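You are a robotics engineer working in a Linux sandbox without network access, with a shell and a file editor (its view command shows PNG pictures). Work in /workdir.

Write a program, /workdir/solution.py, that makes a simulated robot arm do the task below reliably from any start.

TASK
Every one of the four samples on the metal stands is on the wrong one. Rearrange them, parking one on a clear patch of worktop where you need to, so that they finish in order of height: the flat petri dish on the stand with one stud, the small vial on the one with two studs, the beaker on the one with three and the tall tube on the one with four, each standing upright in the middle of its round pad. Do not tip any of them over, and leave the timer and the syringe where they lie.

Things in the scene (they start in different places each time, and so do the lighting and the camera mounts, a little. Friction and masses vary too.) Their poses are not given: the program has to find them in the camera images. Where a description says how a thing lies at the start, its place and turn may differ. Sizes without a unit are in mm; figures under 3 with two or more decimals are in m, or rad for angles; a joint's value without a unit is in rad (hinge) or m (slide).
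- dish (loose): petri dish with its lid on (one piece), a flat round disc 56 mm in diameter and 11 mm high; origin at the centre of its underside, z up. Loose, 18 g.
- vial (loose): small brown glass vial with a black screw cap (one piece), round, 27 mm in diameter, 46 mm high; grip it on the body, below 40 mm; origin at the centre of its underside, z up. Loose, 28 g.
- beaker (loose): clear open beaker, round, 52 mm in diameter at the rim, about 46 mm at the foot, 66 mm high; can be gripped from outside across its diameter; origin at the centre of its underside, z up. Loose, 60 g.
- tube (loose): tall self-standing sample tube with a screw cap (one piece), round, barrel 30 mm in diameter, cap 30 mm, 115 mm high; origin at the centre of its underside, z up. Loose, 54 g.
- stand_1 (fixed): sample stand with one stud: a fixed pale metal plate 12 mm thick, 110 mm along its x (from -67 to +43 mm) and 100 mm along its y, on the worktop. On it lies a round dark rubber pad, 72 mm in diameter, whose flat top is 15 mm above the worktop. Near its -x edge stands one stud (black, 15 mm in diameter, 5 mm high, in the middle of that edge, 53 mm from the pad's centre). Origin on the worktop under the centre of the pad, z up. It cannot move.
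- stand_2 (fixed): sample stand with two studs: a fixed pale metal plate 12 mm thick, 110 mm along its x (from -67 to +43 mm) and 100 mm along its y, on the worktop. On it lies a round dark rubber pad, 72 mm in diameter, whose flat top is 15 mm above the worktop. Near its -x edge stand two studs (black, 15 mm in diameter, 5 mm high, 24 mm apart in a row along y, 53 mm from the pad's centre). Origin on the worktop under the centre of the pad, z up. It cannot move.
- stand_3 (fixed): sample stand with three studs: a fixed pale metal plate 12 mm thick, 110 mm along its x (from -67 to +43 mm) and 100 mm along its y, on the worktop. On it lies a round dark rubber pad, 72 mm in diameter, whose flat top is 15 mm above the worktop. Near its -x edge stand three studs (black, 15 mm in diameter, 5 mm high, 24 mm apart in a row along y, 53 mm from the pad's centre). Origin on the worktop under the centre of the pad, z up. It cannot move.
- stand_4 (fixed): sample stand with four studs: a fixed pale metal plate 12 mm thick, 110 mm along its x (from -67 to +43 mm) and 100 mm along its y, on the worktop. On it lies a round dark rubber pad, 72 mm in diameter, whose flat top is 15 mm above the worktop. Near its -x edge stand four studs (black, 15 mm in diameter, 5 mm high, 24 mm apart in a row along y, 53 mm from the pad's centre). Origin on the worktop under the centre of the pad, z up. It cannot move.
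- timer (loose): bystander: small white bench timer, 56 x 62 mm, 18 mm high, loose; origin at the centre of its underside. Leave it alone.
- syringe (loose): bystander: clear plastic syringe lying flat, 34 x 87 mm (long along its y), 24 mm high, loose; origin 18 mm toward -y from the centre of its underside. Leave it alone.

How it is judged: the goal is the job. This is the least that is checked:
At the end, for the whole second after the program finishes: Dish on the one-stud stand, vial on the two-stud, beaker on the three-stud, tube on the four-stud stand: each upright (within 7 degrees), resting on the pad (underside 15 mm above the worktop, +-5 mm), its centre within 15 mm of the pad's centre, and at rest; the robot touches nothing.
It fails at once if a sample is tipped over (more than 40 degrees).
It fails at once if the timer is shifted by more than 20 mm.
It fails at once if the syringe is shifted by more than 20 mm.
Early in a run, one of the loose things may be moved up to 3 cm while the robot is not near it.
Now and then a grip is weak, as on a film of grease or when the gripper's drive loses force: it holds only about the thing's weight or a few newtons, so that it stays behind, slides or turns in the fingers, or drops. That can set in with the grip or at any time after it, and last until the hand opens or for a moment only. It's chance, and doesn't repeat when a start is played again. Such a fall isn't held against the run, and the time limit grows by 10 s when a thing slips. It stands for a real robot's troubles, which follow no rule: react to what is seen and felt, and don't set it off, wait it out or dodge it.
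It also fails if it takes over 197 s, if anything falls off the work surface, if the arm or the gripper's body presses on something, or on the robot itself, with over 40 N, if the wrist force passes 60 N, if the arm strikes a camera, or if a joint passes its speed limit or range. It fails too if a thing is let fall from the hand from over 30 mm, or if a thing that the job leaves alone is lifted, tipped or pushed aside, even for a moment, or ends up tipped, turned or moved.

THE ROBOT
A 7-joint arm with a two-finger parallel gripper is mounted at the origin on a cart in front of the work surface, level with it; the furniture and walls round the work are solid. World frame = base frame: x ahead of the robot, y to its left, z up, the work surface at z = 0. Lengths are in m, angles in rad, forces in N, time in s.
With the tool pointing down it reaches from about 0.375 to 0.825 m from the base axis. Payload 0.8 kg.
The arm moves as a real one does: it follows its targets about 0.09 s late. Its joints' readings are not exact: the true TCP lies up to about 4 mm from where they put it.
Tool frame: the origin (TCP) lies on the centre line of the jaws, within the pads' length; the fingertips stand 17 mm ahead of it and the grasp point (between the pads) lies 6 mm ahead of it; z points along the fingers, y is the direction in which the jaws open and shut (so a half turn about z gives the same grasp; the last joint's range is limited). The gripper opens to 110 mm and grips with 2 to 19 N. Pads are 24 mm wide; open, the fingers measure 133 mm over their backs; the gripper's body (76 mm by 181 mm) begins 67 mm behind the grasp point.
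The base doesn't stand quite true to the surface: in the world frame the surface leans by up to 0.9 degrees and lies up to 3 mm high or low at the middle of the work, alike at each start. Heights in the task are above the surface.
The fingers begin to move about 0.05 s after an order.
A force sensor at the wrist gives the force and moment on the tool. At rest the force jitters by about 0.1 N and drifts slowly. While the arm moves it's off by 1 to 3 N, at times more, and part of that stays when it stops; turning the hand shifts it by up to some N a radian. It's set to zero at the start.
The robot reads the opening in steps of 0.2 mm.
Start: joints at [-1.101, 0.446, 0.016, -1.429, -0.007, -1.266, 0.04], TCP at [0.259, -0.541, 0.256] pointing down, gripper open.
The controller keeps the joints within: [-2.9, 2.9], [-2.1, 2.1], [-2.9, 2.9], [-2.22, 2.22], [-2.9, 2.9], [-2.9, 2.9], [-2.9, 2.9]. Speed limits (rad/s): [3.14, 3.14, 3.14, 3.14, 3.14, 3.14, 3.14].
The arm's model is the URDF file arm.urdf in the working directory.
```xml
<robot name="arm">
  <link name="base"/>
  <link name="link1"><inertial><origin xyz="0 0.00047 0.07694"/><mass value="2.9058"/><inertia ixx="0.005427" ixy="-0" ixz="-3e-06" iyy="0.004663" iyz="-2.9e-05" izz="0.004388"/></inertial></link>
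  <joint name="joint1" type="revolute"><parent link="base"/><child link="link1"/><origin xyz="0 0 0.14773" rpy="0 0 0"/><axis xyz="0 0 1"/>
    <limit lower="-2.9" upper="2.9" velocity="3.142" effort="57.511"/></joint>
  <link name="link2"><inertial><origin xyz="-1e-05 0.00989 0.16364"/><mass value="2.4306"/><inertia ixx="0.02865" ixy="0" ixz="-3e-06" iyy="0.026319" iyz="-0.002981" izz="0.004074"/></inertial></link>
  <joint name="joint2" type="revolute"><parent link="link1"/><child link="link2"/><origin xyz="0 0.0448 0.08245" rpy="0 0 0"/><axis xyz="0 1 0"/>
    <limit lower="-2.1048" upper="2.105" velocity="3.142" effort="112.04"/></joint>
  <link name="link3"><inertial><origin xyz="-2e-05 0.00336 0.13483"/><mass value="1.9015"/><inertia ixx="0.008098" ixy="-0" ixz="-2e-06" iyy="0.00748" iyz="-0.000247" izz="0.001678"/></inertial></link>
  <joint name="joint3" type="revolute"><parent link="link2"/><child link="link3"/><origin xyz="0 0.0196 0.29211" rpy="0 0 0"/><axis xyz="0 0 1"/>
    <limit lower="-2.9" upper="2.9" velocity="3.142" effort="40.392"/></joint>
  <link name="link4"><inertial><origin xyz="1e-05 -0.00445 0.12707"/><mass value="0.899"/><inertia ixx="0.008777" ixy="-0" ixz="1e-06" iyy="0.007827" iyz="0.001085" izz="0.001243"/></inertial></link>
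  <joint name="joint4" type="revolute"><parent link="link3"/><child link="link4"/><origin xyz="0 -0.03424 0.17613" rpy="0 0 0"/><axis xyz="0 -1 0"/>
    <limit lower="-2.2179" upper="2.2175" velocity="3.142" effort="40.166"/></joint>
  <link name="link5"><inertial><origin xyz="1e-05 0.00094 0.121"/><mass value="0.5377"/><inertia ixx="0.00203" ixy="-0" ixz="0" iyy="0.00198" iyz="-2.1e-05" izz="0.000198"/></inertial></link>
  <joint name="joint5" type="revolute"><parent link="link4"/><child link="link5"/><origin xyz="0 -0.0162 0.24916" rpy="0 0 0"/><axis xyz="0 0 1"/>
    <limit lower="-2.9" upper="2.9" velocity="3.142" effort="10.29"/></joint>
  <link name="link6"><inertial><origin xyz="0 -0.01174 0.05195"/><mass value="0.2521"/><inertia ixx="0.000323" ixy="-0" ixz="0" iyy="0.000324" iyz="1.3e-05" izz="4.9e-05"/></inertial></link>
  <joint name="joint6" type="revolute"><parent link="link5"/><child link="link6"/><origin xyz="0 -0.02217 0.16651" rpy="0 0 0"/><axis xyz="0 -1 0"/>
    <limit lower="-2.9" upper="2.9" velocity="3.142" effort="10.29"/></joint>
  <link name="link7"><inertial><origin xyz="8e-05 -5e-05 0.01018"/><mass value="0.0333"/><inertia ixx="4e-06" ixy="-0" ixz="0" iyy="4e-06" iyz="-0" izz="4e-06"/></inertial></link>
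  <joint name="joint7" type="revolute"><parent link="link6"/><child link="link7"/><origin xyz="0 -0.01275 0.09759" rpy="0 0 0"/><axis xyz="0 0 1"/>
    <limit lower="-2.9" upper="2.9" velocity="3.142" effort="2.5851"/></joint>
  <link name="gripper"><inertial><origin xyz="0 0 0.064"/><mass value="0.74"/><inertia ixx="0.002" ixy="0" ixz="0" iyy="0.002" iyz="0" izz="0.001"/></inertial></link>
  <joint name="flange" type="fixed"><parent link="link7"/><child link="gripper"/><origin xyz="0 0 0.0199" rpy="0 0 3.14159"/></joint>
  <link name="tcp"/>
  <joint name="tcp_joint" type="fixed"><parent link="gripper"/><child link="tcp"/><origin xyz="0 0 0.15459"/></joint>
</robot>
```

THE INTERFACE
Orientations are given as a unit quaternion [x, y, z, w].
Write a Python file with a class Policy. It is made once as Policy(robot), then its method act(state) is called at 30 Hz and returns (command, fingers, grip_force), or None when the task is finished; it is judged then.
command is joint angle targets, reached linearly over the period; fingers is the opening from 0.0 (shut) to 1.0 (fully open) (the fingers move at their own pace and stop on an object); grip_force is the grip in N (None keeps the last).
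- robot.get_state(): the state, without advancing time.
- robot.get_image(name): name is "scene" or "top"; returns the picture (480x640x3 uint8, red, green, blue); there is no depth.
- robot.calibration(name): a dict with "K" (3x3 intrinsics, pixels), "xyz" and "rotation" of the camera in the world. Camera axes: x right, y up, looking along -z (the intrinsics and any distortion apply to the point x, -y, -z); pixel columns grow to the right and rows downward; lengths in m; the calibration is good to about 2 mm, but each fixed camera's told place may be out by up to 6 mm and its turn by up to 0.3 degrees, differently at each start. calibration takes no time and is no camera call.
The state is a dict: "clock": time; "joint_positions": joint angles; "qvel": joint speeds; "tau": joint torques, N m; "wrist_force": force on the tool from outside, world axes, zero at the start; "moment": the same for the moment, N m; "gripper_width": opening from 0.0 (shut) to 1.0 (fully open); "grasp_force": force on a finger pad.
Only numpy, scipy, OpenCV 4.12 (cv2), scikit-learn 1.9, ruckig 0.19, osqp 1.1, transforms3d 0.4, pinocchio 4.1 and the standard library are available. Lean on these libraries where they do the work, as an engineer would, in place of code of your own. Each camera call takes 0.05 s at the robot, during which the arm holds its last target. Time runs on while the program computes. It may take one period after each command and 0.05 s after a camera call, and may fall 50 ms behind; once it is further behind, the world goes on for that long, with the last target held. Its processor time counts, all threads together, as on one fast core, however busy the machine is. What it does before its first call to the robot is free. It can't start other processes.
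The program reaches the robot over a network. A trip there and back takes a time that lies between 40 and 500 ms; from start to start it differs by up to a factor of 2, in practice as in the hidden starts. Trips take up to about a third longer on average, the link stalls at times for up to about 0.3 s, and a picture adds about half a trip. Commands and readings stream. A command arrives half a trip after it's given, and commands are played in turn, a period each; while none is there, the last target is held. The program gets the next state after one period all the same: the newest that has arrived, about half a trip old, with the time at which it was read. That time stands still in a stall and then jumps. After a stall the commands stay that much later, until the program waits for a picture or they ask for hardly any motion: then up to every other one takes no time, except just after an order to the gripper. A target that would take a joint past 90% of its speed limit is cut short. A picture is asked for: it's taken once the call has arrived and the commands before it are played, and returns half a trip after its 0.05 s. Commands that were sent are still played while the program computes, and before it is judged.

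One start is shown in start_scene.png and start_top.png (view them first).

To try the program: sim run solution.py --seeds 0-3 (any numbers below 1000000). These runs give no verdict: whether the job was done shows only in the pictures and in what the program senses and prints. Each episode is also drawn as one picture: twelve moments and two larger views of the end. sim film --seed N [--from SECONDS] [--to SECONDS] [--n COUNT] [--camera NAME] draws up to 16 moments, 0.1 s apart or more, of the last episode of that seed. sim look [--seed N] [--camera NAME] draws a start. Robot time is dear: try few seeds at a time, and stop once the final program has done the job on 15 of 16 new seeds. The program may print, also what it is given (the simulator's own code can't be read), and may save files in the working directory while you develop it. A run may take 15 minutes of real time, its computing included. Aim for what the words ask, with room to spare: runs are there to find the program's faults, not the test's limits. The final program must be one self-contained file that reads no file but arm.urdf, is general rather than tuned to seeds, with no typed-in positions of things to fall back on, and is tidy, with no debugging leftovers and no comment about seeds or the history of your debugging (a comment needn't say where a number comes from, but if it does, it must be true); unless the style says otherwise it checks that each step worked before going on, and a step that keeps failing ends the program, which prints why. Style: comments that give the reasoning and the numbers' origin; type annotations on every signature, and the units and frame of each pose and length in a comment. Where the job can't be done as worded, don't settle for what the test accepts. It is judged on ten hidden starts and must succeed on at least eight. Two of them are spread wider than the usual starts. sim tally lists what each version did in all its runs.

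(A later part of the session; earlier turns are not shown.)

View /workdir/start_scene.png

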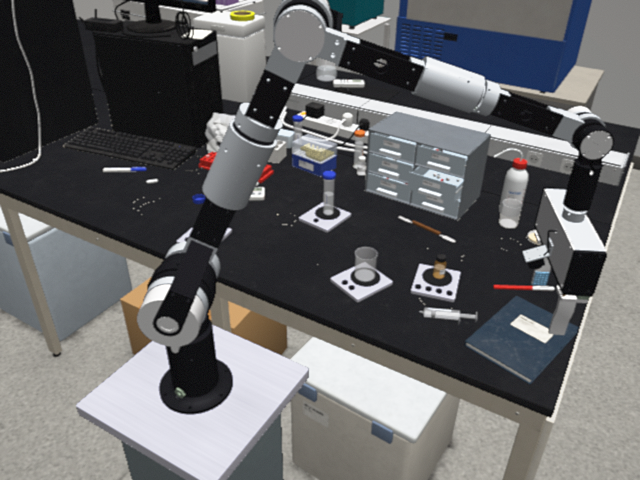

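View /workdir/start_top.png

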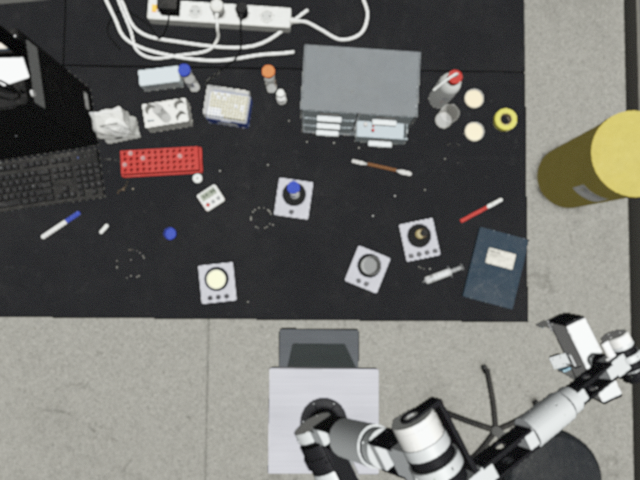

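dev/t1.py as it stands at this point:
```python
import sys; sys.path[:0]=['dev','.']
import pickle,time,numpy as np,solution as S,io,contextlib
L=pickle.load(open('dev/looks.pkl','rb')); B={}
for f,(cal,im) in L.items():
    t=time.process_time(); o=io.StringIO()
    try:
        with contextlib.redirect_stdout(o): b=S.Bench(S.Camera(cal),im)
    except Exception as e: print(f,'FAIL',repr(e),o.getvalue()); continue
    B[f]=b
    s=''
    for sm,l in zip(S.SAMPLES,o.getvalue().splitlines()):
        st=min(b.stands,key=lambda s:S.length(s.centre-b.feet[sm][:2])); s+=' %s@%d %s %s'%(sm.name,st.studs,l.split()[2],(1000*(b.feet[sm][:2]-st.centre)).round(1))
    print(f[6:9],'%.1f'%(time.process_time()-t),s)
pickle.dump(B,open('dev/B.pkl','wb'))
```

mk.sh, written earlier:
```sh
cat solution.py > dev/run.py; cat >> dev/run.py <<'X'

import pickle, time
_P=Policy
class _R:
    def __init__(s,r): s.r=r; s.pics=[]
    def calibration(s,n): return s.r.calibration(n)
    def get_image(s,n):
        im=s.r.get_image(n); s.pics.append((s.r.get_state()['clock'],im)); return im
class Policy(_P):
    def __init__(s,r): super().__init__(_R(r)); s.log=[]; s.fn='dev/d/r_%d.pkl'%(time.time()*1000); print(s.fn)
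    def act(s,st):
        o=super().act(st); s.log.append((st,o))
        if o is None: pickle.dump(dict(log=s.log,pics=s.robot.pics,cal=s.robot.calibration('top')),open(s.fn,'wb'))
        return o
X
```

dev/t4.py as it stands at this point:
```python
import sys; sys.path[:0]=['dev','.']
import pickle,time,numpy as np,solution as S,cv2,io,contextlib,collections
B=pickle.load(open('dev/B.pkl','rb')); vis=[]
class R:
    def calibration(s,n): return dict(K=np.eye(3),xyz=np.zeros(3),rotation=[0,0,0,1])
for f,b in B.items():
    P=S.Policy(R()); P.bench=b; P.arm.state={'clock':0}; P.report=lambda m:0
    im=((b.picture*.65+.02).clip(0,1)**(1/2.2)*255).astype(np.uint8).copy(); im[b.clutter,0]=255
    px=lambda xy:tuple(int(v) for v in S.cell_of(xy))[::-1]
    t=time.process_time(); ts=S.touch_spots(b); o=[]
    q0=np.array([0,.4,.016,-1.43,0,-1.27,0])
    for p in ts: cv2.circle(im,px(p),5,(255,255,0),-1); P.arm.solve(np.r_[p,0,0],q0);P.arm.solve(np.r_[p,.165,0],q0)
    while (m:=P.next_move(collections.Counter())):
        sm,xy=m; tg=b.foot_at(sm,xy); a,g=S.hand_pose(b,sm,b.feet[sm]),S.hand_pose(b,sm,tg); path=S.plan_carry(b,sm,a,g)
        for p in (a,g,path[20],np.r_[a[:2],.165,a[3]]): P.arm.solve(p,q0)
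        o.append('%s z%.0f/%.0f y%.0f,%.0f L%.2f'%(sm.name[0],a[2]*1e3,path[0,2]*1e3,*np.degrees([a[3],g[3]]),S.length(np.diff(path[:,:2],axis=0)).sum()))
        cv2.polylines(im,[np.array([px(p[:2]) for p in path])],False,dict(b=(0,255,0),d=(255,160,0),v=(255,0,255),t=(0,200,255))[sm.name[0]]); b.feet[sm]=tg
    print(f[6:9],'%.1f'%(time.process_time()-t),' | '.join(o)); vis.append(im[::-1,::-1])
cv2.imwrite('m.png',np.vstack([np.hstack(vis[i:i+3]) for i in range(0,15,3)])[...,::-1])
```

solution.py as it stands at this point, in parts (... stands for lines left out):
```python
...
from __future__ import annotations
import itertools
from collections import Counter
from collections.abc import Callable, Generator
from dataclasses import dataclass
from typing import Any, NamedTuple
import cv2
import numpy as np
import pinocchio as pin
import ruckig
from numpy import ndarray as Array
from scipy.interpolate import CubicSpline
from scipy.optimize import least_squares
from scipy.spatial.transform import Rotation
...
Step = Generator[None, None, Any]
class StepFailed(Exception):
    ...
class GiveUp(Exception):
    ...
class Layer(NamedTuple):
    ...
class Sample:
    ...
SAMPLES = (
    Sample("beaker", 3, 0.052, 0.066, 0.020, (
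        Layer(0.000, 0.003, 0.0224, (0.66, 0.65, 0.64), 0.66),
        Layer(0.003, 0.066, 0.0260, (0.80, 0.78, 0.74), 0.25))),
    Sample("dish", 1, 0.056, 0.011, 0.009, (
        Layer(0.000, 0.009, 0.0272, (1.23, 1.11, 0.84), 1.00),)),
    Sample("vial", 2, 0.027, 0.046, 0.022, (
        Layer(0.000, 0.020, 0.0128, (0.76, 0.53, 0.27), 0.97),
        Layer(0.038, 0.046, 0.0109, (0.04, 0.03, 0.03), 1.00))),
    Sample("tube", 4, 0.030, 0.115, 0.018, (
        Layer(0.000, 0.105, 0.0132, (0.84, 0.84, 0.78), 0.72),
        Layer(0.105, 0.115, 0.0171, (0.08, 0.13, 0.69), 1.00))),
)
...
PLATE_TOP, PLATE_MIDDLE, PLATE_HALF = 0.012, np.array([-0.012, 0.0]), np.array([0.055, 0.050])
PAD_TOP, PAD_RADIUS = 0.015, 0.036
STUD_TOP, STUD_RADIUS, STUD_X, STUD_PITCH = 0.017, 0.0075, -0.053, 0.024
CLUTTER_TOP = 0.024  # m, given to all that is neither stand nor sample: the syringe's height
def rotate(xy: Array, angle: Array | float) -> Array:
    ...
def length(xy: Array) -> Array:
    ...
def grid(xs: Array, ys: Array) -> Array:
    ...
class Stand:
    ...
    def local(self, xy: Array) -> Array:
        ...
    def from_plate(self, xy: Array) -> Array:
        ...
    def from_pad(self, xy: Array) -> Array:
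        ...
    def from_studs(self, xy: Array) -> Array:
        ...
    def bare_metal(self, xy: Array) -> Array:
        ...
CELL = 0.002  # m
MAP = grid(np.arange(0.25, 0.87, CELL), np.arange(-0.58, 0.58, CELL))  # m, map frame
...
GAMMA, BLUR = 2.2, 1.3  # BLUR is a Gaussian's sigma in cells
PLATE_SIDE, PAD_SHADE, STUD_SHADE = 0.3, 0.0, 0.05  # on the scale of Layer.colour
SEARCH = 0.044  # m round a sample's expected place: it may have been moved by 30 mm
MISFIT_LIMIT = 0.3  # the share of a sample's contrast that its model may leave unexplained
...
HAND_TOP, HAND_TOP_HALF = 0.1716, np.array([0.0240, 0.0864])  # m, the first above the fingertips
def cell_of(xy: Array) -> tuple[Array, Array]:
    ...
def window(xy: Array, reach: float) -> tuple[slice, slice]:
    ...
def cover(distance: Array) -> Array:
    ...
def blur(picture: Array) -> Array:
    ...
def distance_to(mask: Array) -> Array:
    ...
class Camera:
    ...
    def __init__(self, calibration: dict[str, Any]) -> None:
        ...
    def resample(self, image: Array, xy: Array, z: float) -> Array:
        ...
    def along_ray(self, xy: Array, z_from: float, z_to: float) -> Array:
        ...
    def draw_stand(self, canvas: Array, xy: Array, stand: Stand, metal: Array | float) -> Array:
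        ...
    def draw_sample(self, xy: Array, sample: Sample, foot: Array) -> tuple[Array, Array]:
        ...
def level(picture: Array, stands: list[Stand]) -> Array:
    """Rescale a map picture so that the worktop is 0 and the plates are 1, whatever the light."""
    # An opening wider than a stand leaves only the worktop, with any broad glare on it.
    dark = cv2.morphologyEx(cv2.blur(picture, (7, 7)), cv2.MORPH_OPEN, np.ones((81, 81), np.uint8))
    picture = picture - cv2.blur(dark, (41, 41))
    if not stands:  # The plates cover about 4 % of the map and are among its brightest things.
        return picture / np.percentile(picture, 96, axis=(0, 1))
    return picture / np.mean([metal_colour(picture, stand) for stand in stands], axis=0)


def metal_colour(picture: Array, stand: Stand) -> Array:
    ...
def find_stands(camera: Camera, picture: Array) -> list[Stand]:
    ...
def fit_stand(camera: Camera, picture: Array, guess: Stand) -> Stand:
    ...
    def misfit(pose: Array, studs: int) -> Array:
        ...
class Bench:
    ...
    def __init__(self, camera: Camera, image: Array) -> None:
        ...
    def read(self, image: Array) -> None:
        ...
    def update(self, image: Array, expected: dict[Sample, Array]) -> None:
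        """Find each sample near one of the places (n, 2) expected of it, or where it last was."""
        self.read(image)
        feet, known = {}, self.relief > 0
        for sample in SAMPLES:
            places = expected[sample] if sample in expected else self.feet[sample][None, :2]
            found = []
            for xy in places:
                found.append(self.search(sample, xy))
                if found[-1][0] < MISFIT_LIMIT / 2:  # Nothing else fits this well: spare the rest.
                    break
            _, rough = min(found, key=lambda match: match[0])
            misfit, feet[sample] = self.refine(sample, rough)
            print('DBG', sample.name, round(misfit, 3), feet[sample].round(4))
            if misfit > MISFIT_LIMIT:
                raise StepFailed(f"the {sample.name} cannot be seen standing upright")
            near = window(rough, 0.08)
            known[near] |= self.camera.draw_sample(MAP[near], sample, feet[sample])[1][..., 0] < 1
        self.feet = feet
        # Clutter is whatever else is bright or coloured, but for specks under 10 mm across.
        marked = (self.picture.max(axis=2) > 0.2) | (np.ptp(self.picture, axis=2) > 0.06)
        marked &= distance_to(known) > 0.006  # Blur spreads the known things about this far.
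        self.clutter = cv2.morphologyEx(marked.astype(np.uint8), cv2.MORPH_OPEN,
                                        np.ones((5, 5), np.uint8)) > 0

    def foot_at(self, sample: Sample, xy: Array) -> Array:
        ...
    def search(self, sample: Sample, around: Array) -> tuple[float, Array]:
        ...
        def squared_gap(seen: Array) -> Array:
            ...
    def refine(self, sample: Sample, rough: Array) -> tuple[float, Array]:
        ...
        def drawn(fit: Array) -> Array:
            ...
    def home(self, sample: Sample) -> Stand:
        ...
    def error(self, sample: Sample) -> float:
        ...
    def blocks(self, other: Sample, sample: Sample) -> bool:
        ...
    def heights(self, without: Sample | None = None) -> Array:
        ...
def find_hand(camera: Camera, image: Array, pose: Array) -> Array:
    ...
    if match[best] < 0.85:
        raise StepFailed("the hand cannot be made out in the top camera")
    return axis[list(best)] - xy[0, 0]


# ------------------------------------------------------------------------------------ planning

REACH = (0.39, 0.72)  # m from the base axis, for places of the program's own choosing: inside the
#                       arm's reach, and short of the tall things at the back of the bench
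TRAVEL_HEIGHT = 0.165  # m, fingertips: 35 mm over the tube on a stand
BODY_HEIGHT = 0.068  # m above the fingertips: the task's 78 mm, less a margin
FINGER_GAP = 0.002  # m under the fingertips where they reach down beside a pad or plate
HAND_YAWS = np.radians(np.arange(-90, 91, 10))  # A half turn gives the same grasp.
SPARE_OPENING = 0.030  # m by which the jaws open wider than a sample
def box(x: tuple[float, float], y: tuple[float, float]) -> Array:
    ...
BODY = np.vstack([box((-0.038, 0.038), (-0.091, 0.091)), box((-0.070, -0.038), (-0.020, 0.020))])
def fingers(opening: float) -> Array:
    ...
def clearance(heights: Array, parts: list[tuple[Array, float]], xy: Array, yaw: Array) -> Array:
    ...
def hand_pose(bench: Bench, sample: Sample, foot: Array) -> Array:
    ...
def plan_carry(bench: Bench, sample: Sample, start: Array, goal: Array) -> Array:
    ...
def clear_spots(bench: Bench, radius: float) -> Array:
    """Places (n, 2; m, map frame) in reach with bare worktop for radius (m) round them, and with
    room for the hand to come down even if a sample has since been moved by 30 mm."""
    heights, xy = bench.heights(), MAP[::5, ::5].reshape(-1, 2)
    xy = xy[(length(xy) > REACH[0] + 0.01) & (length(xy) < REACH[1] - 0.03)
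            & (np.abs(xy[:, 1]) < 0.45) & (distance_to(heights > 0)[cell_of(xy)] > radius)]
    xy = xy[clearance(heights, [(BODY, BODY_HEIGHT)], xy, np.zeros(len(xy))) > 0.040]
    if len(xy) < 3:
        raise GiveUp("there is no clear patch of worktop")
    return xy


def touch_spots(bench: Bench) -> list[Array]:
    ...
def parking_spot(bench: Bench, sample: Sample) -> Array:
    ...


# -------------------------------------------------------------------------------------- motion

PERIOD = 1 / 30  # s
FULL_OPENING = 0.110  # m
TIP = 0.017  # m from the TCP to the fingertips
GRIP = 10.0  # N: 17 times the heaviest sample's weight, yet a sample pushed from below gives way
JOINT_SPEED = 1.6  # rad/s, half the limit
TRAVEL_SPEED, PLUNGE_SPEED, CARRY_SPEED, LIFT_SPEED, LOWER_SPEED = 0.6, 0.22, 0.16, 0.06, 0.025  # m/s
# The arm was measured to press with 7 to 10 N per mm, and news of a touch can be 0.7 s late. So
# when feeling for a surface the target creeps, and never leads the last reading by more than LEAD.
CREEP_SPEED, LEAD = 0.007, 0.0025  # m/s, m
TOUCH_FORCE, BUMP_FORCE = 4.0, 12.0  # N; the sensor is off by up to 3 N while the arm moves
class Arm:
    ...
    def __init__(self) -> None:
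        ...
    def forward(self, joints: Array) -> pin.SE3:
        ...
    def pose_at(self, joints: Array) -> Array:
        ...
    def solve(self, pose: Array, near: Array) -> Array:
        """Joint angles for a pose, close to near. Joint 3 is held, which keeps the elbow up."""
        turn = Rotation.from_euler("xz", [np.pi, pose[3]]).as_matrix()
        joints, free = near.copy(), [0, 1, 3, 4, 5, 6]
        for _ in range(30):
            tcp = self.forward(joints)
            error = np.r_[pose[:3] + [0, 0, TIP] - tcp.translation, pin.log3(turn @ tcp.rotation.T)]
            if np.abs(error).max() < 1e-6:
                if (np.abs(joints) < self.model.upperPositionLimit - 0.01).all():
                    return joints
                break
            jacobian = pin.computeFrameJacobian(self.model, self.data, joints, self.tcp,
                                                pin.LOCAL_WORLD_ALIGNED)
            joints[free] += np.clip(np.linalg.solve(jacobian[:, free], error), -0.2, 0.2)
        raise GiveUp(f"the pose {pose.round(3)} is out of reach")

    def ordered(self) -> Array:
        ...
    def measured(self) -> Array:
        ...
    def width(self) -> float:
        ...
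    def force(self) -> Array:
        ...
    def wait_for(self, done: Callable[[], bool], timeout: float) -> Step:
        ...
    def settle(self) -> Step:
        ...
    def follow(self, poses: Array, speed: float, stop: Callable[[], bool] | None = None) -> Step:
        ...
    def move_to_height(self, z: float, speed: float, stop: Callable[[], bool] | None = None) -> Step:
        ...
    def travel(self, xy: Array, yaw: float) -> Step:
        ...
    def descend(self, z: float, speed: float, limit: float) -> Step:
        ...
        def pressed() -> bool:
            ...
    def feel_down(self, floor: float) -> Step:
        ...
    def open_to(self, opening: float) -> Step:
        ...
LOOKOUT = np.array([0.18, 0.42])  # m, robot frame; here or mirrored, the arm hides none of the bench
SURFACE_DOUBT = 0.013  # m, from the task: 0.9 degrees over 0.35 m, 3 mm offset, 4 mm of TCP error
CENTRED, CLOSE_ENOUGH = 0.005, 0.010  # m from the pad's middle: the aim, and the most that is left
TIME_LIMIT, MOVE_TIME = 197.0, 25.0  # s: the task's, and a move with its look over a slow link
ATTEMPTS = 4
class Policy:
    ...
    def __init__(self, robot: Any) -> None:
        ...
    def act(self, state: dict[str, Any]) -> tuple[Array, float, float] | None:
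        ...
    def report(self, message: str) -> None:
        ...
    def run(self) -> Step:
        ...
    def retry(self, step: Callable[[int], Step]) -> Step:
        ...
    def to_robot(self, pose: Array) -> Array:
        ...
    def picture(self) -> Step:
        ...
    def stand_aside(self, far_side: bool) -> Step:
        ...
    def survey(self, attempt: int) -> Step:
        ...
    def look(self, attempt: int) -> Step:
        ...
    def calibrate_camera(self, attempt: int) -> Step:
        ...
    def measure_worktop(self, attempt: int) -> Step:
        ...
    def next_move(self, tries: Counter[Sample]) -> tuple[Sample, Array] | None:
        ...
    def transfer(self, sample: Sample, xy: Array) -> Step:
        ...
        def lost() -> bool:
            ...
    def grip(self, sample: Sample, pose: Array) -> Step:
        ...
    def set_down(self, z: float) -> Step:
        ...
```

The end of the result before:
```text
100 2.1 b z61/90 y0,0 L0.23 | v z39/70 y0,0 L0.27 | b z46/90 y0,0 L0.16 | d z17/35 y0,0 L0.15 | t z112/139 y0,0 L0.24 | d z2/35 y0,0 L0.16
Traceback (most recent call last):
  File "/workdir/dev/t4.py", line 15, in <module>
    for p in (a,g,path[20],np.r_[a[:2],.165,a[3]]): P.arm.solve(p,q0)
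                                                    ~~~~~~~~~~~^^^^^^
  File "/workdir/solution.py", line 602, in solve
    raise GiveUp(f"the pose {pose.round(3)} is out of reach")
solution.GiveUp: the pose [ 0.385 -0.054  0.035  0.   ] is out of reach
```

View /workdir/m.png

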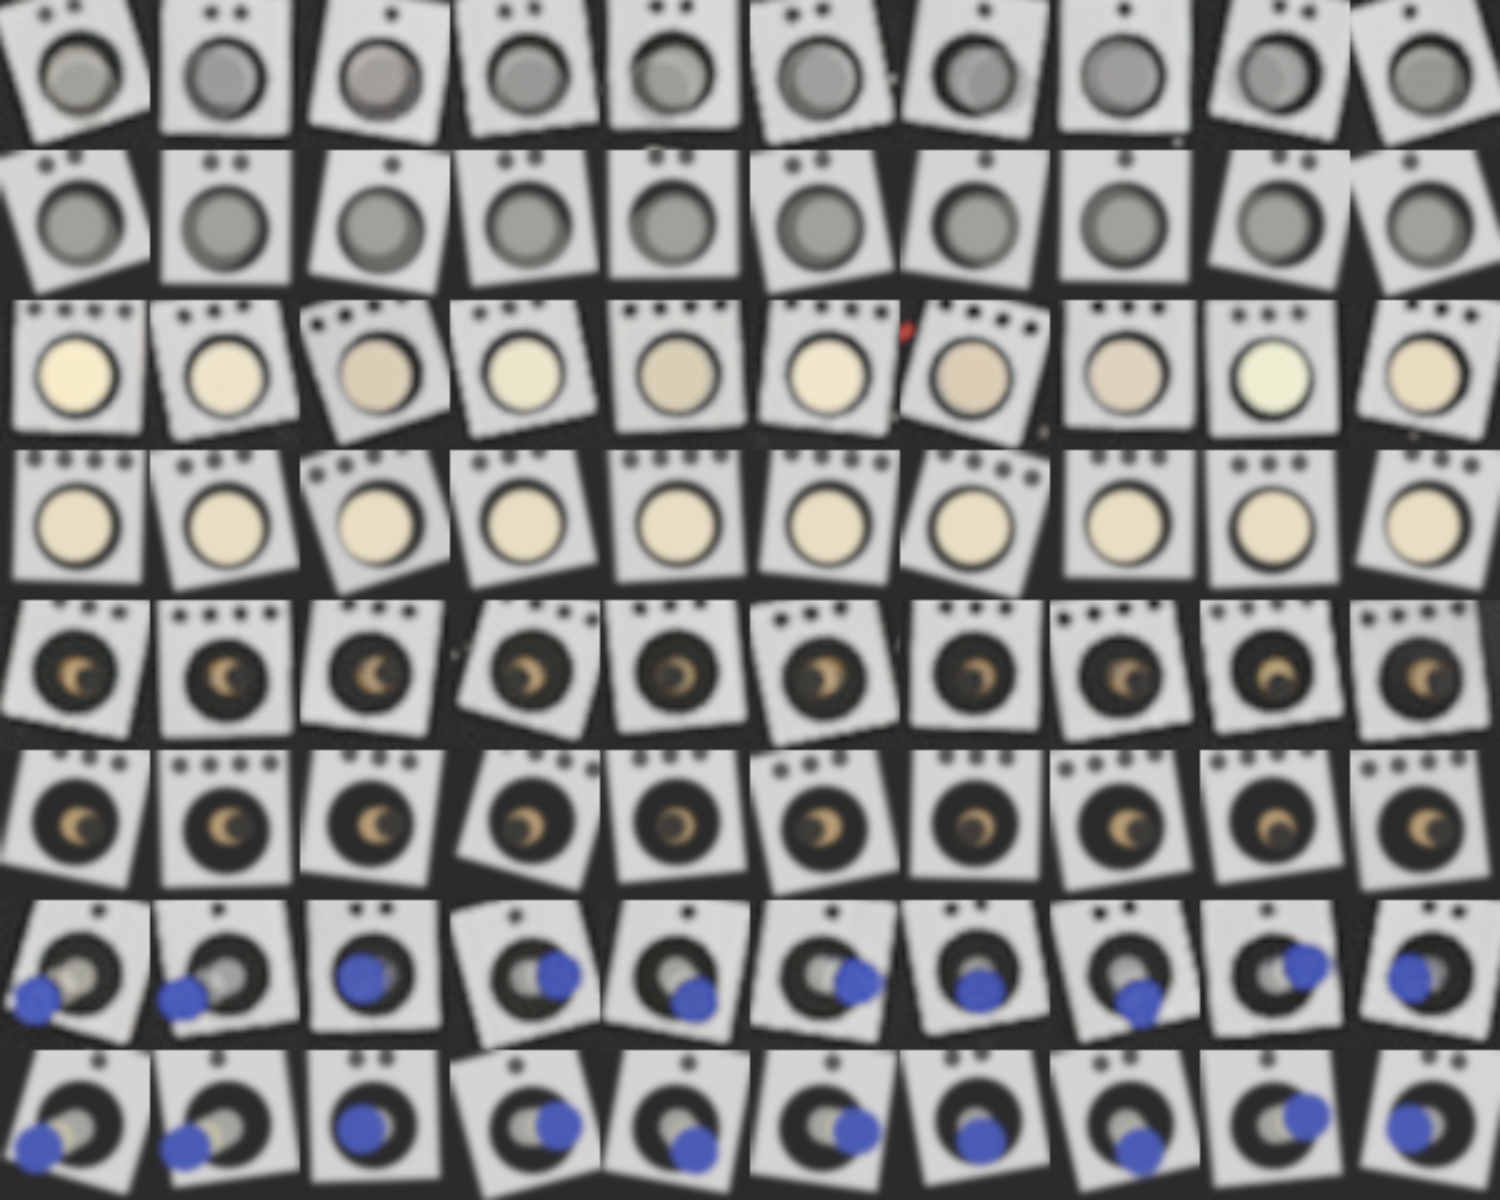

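```bash
cd /workdir; python - <<'E'
import sys; sys.path[:0]=['.']
import solution as S,numpy as np,pickle
A=S.Arm(); q0=np.array([0,.4,.016,-1.43,0,-1.27,0])
for z in (-.01,.017,.035,.07,.11,.14,.165,.2,.26):
    ok=[]
    for r in np.arange(.3,.9,.005):
        try: q=A.solve(np.array([r,0,z,0]),q0); ok.append((r,q))
        except S.GiveUp: pass
    print(z,round(ok[0][0],3),ok[0][1].round(2),round(ok[-1][0],3),len(ok))
B=pickle.load(open('dev/B.pkl','rb')); r=np.sort([S.length(s.centre) for b in B.values() for s in b.stands]); print(r[:6],r[-6:])
print(np.degrees(np.sort([(s.yaw+np.pi)%(2*np.pi)-np.pi for b in B.values() for s in b.stands]))[[0,1,-2,-1]])
E
```

```text
-0.01 0.4 [ 0.04  0.46  0.02 -2.21 -0.02 -0.47  0.07] 0.88 97
0.017 0.4 [ 0.04  0.4   0.02 -2.2  -0.01 -0.55  0.06] 0.88 97
0.035 0.395 [ 0.04  0.35  0.02 -2.2  -0.01 -0.59  0.06] 0.875 97
0.07 0.385 [ 0.04  0.26  0.02 -2.2  -0.01 -0.68  0.06] 0.87 98
0.11 0.37 [ 0.04  0.16  0.02 -2.2  -0.   -0.79  0.06] 0.865 100
0.14 0.35 [ 0.04  0.07  0.02 -2.21 -0.   -0.87  0.06] 0.86 103
0.165 0.335 [ 0.05 -0.01  0.02 -2.21  0.   -0.94  0.06] 0.855 105
0.2 0.31 [ 0.05 -0.11  0.02 -2.2   0.   -1.05  0.07] 0.845 108
0.26 0.3 [ 0.05 -0.2   0.02 -2.11  0.   -1.23  0.07] 0.82 105
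[0.42434805 0.42804276 0.42921051 0.42931486 0.4297329  0.43133788] [0.69925705 0.70231208 0.70289306 0.70423996 0.70853849 0.71290913]
[-26.99091954 -24.23472238  25.82033917  26.15831056]
```

```bash
cd /workdir; python - <<'E'
s=open('solution.py').read()
def rep(a,b):
    global s
    assert s.count(a)==1,a
    s=s.replace(a,b)
rep("REACH = (0.39, 0.72)","REACH = (0.41, 0.72)")
rep('''        turn = Rotation.from_euler("xz", [np.pi, pose[3]]).as_matrix()
''','''        # Nearer the base than the elbow can fold, the tool leans in by the few degrees needed.
        radius = length(pose[:2])
        lean = max(FOLDED_RADIUS - radius, 0.0) / WRIST_LENGTH * np.r_[-pose[1], pose[0], 0] / radius
        turn = (Rotation.from_rotvec(lean) * Rotation.from_euler("xz", [np.pi, pose[3]])).as_matrix()
''')
rep("pose[:3] + [0, 0, TIP] - tcp.translation, pin.log3(turn @ tcp.rotation.T)]","pose[:3] - TIP * turn[:, 2] - tcp.translation,\n                          pin.log3(turn @ tcp.rotation.T)]")
rep('''GRIP = 10.0''','''# From the URDF: joint 4 nears its limit with upright fingertips on the worktop at FOLDED_RADIUS
# from the base axis, and the fingertips are WRIST_LENGTH from joint 6.
FOLDED_RADIUS, WRIST_LENGTH = 0.405, 0.289  # m
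GRIP = 10.0''')
open('solution.py','w').write(s)
E
OMP_NUM_THREADS=1 python dev/t4.py;  python - <<'E'
import sys; sys.path[:0]=['/workdir']
import solution as S,numpy as np
A=S.Arm(); q0=np.array([0,.4,.016,-1.43,0,-1.27,0])
for r in (.40,.38,.36): q=A.solve(np.array([r*.8,r*.6,-.01,0.3]),q0); print(q.round(3),A.pose_at(q).round(3))
E
```

View /workdir/m.png

```text
100 1.7 b z61/90 y0,0 L0.23 | v z39/70 y0,0 L0.27 | b z46/90 y0,0 L0.16 | d z17/35 y0,0 L0.15 | t z112/139 y0,0 L0.24 | d z2/35 y0,0 L0.16
101 1.2 b z61/90 y0,0 L0.18 | v z39/70 y0,0 L0.44 | t z112/139 y0,0 L0.76 | d z17/35 y0,0 L0.71 | b z46/90 y0,0 L0.15
102 1.1 b z61/90 y0,0 L0.17 | d z17/35 y20,0 L0.42 | t z112/139 y0,0 L0.22 | v z39/70 y0,0 L0.53 | b z46/90 y0,0 L0.16
103 1.3 b z61/90 y0,0 L0.17 | v z39/70 y0,0 L0.31 | t z112/139 y0,0 L0.54 | d z17/35 y0,0 L0.46 | b z46/90 y0,0 L0.17
104 1.3 b z61/90 y0,0 L0.17 | v z39/70 y0,0 L0.27 | b z46/90 y0,0 L0.14 | d z17/35 y0,0 L0.15 | t z112/139 y0,0 L0.27 | d z2/35 y0,0 L0.17
105 1.3 b z61/90 y0,0 L0.22 | v z39/70 y0,0 L0.45 | t z112/139 y0,0 L0.34 | d z17/35 y0,0 L0.19 | b z46/90 y0,0 L0.26
106 1.2 b z61/90 y0,0 L0.14 | v z39/70 y0,0 L0.19 | b z46/90 y0,0 L0.12 | d z17/35 y0,0 L0.26 | t z112/139 y0,0 L0.40 | d z2/35 y0,0 L0.19
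107 1.5 b z61/90 y0,0 L0.18 | v z39/70 y0,0 L0.23 | b z46/90 y0,0 L0.19 | d z17/35 y0,0 L0.17 | t z112/139 y0,0 L0.21 | d z2/35 y0,0 L0.18
108 1.0 b z61/90 y0,0 L0.17 | d z17/35 y0,0 L0.74 | t z112/139 y0,0 L0.42 | v z39/70 y0,0 L0.17 | b z46/90 y0,0 L0.32
109 1.2 b z61/90 y0,0 L0.51 | v z39/70 y0,0 L0.39 | t z112/139 y0,0 L0.24 | d z17/35 y0,0 L0.42 | b z46/90 y0,0 L0.16
110 1.2 b z61/90 y0,0 L0.15 | d z17/35 y0,0 L0.27 | b z46/90 y0,0 L0.16 | v z39/70 y0,0 L0.18 | t z112/139 y0,0 L0.24 | v z24/70 y0,0 L0.21
111 1.0 b z61/90 y0,0 L0.17 | d z17/35 y10,0 L0.41 | t z112/139 y0,0 L0.62 | v z39/70 y0,0 L0.37 | b z46/90 y0,0 L0.19
112 1.0 b z61/90 y0,0 L0.23 | v z39/70 y0,0 L0.29 | t z112/139 y0,0 L0.41 | d z17/35 y0,0 L0.26 | b z46/90 y0,0 L0.18
113 1.2 b z61/90 y0,0 L0.17 | v z39/70 y0,0 L0.50 | t z112/139 y0,0 L0.36 | d z17/35 y0,0 L0.46 | b z46/90 y0,0 L0.14
114 1.0 b z61/90 y0,0 L0.21 | v z39/70 y0,0 L0.70 | t z112/139 y0,0 L0.34 | d z17/35 y-10,0 L0.24 | b z46/90 y0,0 L0.20
115 1.6 b z61/90 y0,0 L0.21 | d z17/35 y0,0 L0.46 | b z46/90 y0,0 L0.15 | v z39/70 y0,0 L0.21 | t z112/139 y0,0 L0.57 | v z24/70 y0,0 L0.33
116 1.0 b z61/90 y0,0 L0.22 | v z39/70 y0,0 L0.38 | t z112/139 y0,0 L0.27 | d z17/35 y0,0 L0.53 | b z46/90 y0,0 L0.20
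117 1.0 b z61/90 y0,0 L0.35 | d z17/35 y0,0 L0.31 | t z112/139 y0,0 L0.50 | v z39/70 y0,0 L0.87 | b z46/90 y0,0 L0.16
118 1.0 b z61/90 y0,0 L0.18 | d z17/35 y0,0 L0.29 | t z112/139 y0,0 L0.29 | v z39/70 y0,0 L0.22 | b z46/90 y0,0 L0.29
119 1.6 b z61/90 y0,0 L0.44 | v z39/70 y0,0 L0.74 | b z46/90 y0,0 L0.15 | d z17/35 y0,0 L0.16 | t z112/139 y0,0 L0.23 | d z2/35 y0,0 L0.14
120 1.0 b z61/90 y0,0 L0.19 | v z39/70 y0,0 L0.73 | t z112/139 y0,0 L0.29 | d z17/35 y0,0 L0.27 | b z46/90 y0,0 L0.16
121 1.2 b z61/90 y0,0 L0.16 | v z39/70 y0,0 L0.60 | t z112/139 y0,0 L0.41 | d z17/35 y0,0 L0.32 | b z46/90 y0,0 L0.24
122 1.0 b z61/90 y0,0 L0.17 | v z39/70 y0,0 L0.44 | t z112/139 y0,0 L0.30 | d z17/35 y10,0 L0.44 | b z46/90 y0,0 L0.15
123 1.3 b z61/90 y0,0 L0.15 | v z39/70 y0,0 L0.28 | t z112/139 y0,0 L0.78 | d z17/35 y-10,0 L0.24 | b z46/90 y0,0 L0.19
124 1.0 b z61/90 y0,0 L0.17 | v z39/70 y0,0 L0.33 | t z112/139 y0,0 L0.46 | d z17/35 y10,0 L0.60 | b z46/90 y0,0 L0.18
125 1.2 b z61/90 y0,0 L0.20 | v z39/70 y0,0 L0.67 | t z112/139 y0,0 L0.25 | d z17/35 y10,0 L0.27 | b z46/90 y0,0 L0.14
126 1.0 b z61/90 y0,0 L0.16 | v z39/70 y0,0 L0.52 | t z112/139 y0,0 L0.24 | d z17/35 y-10,0 L0.46 | b z46/90 y0,0 L0.52
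127 1.0 b z61/90 y0,0 L0.17 | d z17/35 y-10,0 L0.62 | t z112/139 y0,0 L0.29 | v z39/70 y0,0 L0.28 | b z46/90 y0,0 L0.17
128 1.2 b z61/90 y0,0 L0.15 | d z17/35 y0,0 L0.22 | t z112/139 y0,0 L0.20 | v z39/70 y0,0 L0.68 | b z46/90 y0,0 L0.16
129 1.2 b z61/90 y0,0 L0.31 | d z17/35 y-20,0 L0.53 | b z46/90 y0,0 L0.16 | v z39/70 y0,0 L0.28 | t z112/139 y0,0 L0.48 | v z24/70 y0,0 L0.15
130 1.2 b z61/90 y0,0 L0.17 | v z39/70 y0,0 L0.22 | t z112/139 y0,0 L0.36 | d z17/35 y0,0 L0.71 | b z46/90 y0,0 L0.16
131 1.0 b z61/90 y0,0 L0.18 | v z39/70 y0,0 L0.42 | t z112/139 y0,0 L0.29 | d z17/35 y0,-30 L0.46 | b z46/90 y0,0 L0.19
132 1.2 b z61/90 y0,0 L0.19 | d z17/35 y-10,0 L0.43 | t z112/139 y0,0 L0.18 | v z39/70 y0,0 L0.52 | b z46/90 y0,0 L0.17
133 1.2 b z61/90 y0,0 L0.17 | d z17/35 y20,0 L0.27 | b z46/90 y0,0 L0.16 | v z39/70 y0,0 L0.44 | t z112/139 y0,0 L0.59 | v z24/70 y0,0 L0.16
134 1.4 b z61/90 y0,0 L0.29 | v z39/70 y0,0 L0.64 | b z46/90 y0,0 L0.31 | d z17/35 y-20,0 L0.22 | t z112/139 y0,0 L0.40 | d z2/35 y0,0 L0.18
135 1.0 b z61/90 y0,0 L0.17 | v z39/70 y0,0 L0.31 | t z112/139 y0,0 L0.35 | d z17/35 y0,0 L0.40 | b z46/90 y0,0 L0.17
136 1.0 b z61/90 y0,0 L0.16 | d z17/35 y10,0 L0.42 | t z112/139 y0,0 L0.62 | v z39/70 y0,0 L0.36 | b z46/90 y0,0 L0.14
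137 1.2 b z61/90 y0,0 L0.15 | d z17/35 y0,0 L0.27 | b z46/90 y0,0 L0.16 | v z39/70 y0,0 L0.18 | t z112/139 y0,0 L0.20 | v z24/70 y0,0 L0.17
138 1.4 b z61/90 y0,0 L0.17 | v z39/70 y0,0 L0.22 | b z46/90 y0,0 L0.16 | d z17/35 y-20,0 L0.16 | t z112/139 y0,0 L0.25 | d z2/35 y0,0 L0.16
139 1.4 b z61/90 y0,0 L0.18 | d z17/35 y-20,0 L0.28 | b z46/90 y0,0 L0.23 | v z39/70 y0,0 L0.41 | t z112/139 y0,0 L0.74 | v z24/70 y0,0 L0.20
[ 0.682  0.468  0.016 -2.194 -0.013 -0.497  0.408] [ 0.32  0.24 -0.01  0.3 ]
[ 0.682  0.47   0.016 -2.193 -0.005 -0.564  0.401] [ 0.304  0.228 -0.01   0.299]
[ 6.820e-01  4.760e-01  1.600e-02 -2.194e+00  2.000e-03 -6.280e-01
  3.950e-01] [ 0.288  0.216 -0.01   0.296]
```

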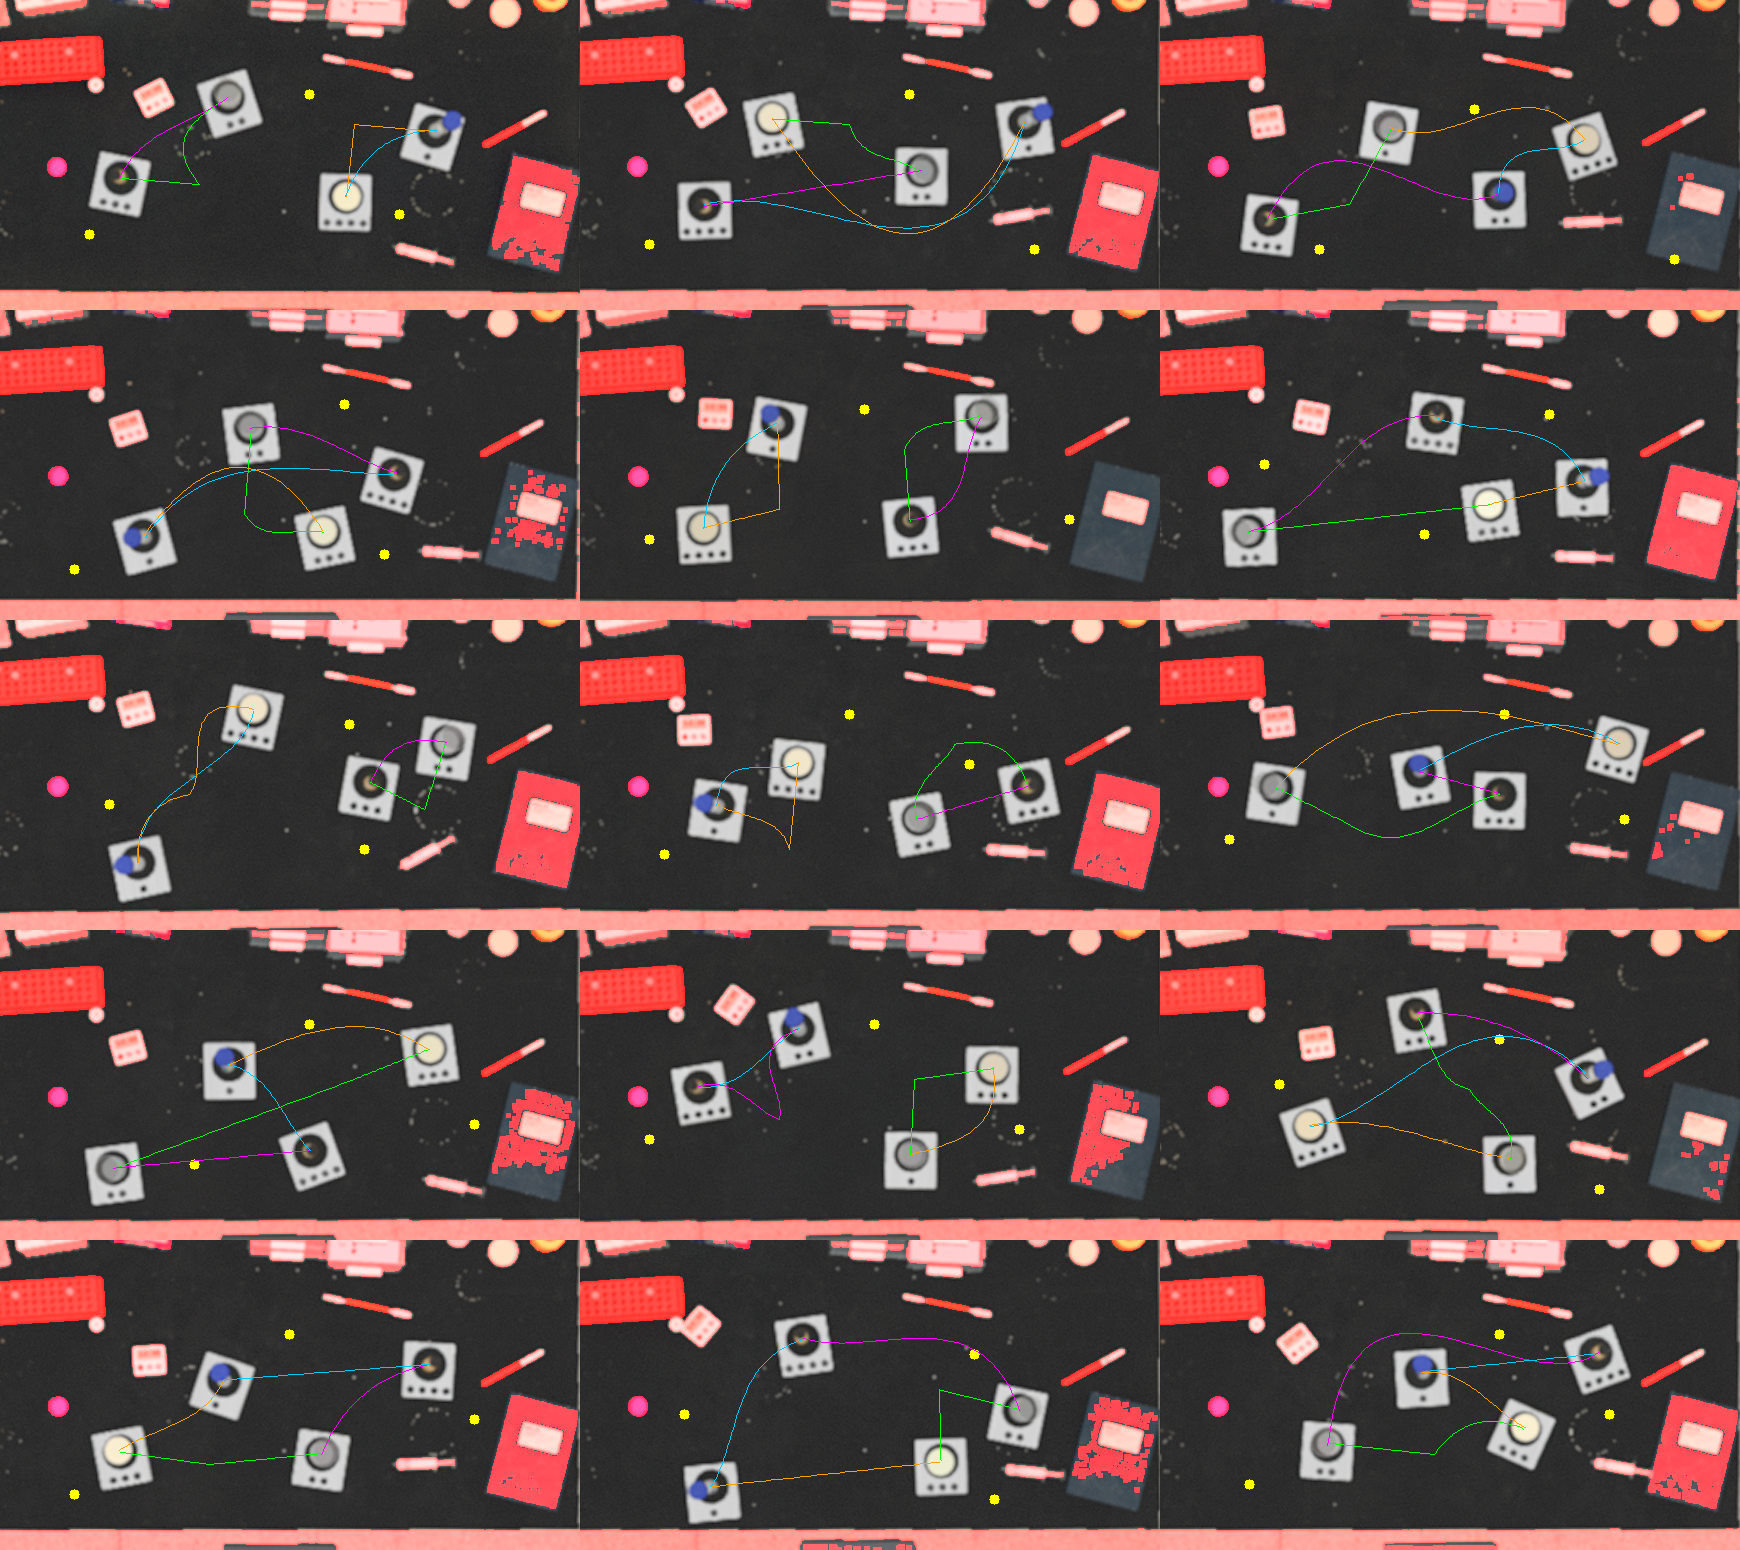

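```bash
cd /workdir; python - <<'E'
s=open('solution.py').read()
def rep(a,b):
    global s
    assert s.count(a)==1,a
    s=s.replace(a,b)
rep("np.ones((81, 81), np.uint8)","np.ones((111, 111), np.uint8)")
rep("An opening wider than a stand leaves only the worktop","An opening 0.22 m wide leaves only the worktop")
rep("(np.ptp(self.picture, axis=2) > 0.06)","(np.ptp(blur(self.picture), axis=2) > 0.03)")
rep('''    heights, xy = bench.heights(), MAP[::5, ::5].reshape(-1, 2)
''','''    heights, xy = bench.heights(), MAP[::5, ::5].reshape(-1, 2)
    sides = [stand.centre[1] for stand in bench.stands]  # The work goes on between the outer stands.
''')
rep('''            & (np.abs(xy[:, 1]) < 0.45) & (distance''','''            & (xy[:, 1] > min(sides) - 0.05) & (xy[:, 1] < max(sides) + 0.05)
            & (distance''')
open('solution.py','w').write(s)
E
export OMP_NUM_THREADS=1; python dev/t1.py | grep -c FAIL; sed -i 's/range(0,15,3)\])\[...,::-1\])/range(0,39,3)])[::2,::2,::-1])/' dev/t4.py; python dev/t4.py | wc -l; sh dev/mk.sh; sim run dev/run.py --seeds 1
```

View /workdir/m.png

```text
0
40
seed 1: ran (100.09 s, 6.7 s of it while the program computed)
  peaks (forces smoothed over 0.04 s; joint_speed as a share of its limit): {'wrist_N': 16.49, 'joint_speed': 0.46}
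  printed:
    dev/d/r_1799219280010.pkl
    DBG beaker 0.033 [ 0.4633 -0.1733  0.015 ]
    DBG dish 0.002 [0.6406 0.1339 0.015 ]
    DBG vial 0.017 [ 0.6146 -0.2339  0.015 ]
    DBG tube 0.04 [0.545  0.3046 0.015 ]
    DBG hand 0.9636797
      4.7 s  the camera is off by [-3.   9.5] mm
    DBG touch -0.004 -0.013 [-1.67923748  2.41423258  4.58135663] 0.3
    DBG touch -0.002 -0.013 [-1.09632265  1.60833011  8.14205105] 0.1
    DBG touch 0.0014 -0.013 [-0.54342121  0.95412225  5.32981375] 0.1
     21.5 s  the worktop leans by 0.69 degrees
    DBG [-0.00023218  0.01206422 -0.00250803] [[ 0.66       -0.11       -0.00398834]
     [ 0.43        0.05       -0.00200466]
     [ 0.41        0.33        0.00137797]]
    DBG beaker 0.034 [ 0.4633 -0.1733  0.015 ]
    DBG dish 0.002 [0.6407 0.1339 0.015 ]
    DBG vial 0.017 [ 0.6146 -0.234   0.015 ]
    DBG tube 0.04 [0.545  0.3046 0.015 ]
     23.8 s  beaker to the worktop
    DBG plan [ 0.4633 -0.1733  0.061   0.    ] [ 0.55  -0.02   0.046  0.   ] [ 0.507 -0.097  0.09   0.   ]
    DBG grip True 0.0514 9.999997050363163 [0.93880165 1.63355125 0.60772428]
     30.1 s  the beaker slipped out of the fingers; looking again
    DBG beaker 0.038 [ 0.4607 -0.1724  0.015 ]
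    DBG dish 0.002 [0.6406 0.1339 0.015 ]
    DBG vial 0.017 [ 0.6146 -0.234   0.015 ]
    DBG tube 0.039 [0.545  0.3045 0.015 ]
     32.3 s  beaker to the worktop
    DBG plan [ 0.4607 -0.1724  0.061   0.    ] [ 0.55  -0.02   0.046  0.   ] [ 0.505 -0.096  0.09   0.   ]
    DBG grip True 0.0514 10.00008317918585 [0.47596599 1.57413979 0.90674615]
    DBG beaker 0.012 [ 0.5485 -0.0179  0.    ]
    DBG dish 0.002 [0.6406 0.1339 0.015 ]
    DBG vial 0.017 [ 0.6146 -0.234   0.015 ]
    DBG tube 0.04 [0.545  0.3046 0.015 ]
     45.4 s  vial to stand 2
    DBG plan [ 0.6146 -0.234   0.039   0.    ] [ 0.4641 -0.1706  0.039   0.    ] [ 0.554 -0.168  0.07   0.   ]
    DBG grip True 0.0264 9.998398606257979 [0.60653583 1.39241383 0.49201486]
    DBG touch 0.0341 0.0313 [0.13177946 1.60088441 4.58289726] 0.0
    DBG beaker 0.012 [ 0.5485 -0.0179  0.    ]
    DBG dish 0.002 [0.6406 0.1339 0.015 ]
    DBG vial 0.018 [ 0.4639 -0.1723  0.015 ]
    DBG tube 0.04 [0.545  0.3045 0.015 ]
     57.6 s  tube to stand 4
    DBG plan [0.545  0.3045 0.112  0.    ] [ 0.614  -0.2355  0.112   0.    ] [0.431 0.016 0.139 0.   ]
    DBG grip True 0.0289 9.989013353479095 [0.5834211  1.31071004 0.35509901]
    DBG touch 0.106 0.1035 [0.47270825 2.26640849 4.52602415] 0.1
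    DBG beaker 0.012 [ 0.5485 -0.0179  0.    ]
    DBG dish 0.002 [0.6407 0.1339 0.015 ]
    DBG vial 0.018 [ 0.4639 -0.1723  0.015 ]
    DBG tube 0.043 [ 0.6176 -0.2386  0.015 ]
     72.7 s  dish to stand 1
    DBG plan [0.6407 0.1339 0.017  0.    ] [0.5442 0.3061 0.017  0.    ] [0.592 0.22  0.035 0.   ]
    DBG grip True 0.0557 9.999765157699585 [0.63394576 1.52982304 0.30824446]
    DBG touch 0.0179 0.0151 [-0.49991082  1.19011715  5.27107962] 0.5
    DBG beaker 0.012 [ 0.5485 -0.0179  0.    ]
    DBG dish 0.004 [0.5437 0.3082 0.015 ]
    DBG vial 0.018 [ 0.4639 -0.1723  0.015 ]
    DBG tube 0.043 [ 0.6176 -0.2386  0.015 ]
     85.1 s  beaker to stand 3
    DBG plan [ 0.5485 -0.0179  0.046   0.    ] [0.6427 0.1357 0.061  0.    ] [0.612 0.049 0.09  0.   ]
    DBG grip True 0.0514 10.000094172920626 [0.55013731 1.42596656 1.54079186]
    DBG touch 0.06 0.057 [-0.2102418   1.53601403  4.9344876 ] -0.2
    DBG beaker 0.032 [0.6429 0.1376 0.015 ]
    DBG dish 0.004 [0.5436 0.3082 0.015 ]
    DBG vial 0.018 [ 0.4639 -0.1723  0.015 ]
    DBG tube 0.044 [ 0.6176 -0.2386  0.015 ]
     97.9 s  done; off centre by 1.9 mm (beaker), 2.2 mm (dish), 1.7 mm (vial), 4.8 mm (tube)
seed 1 drawn, picture: /workdir/pics/film_4_1.png
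1 run
```

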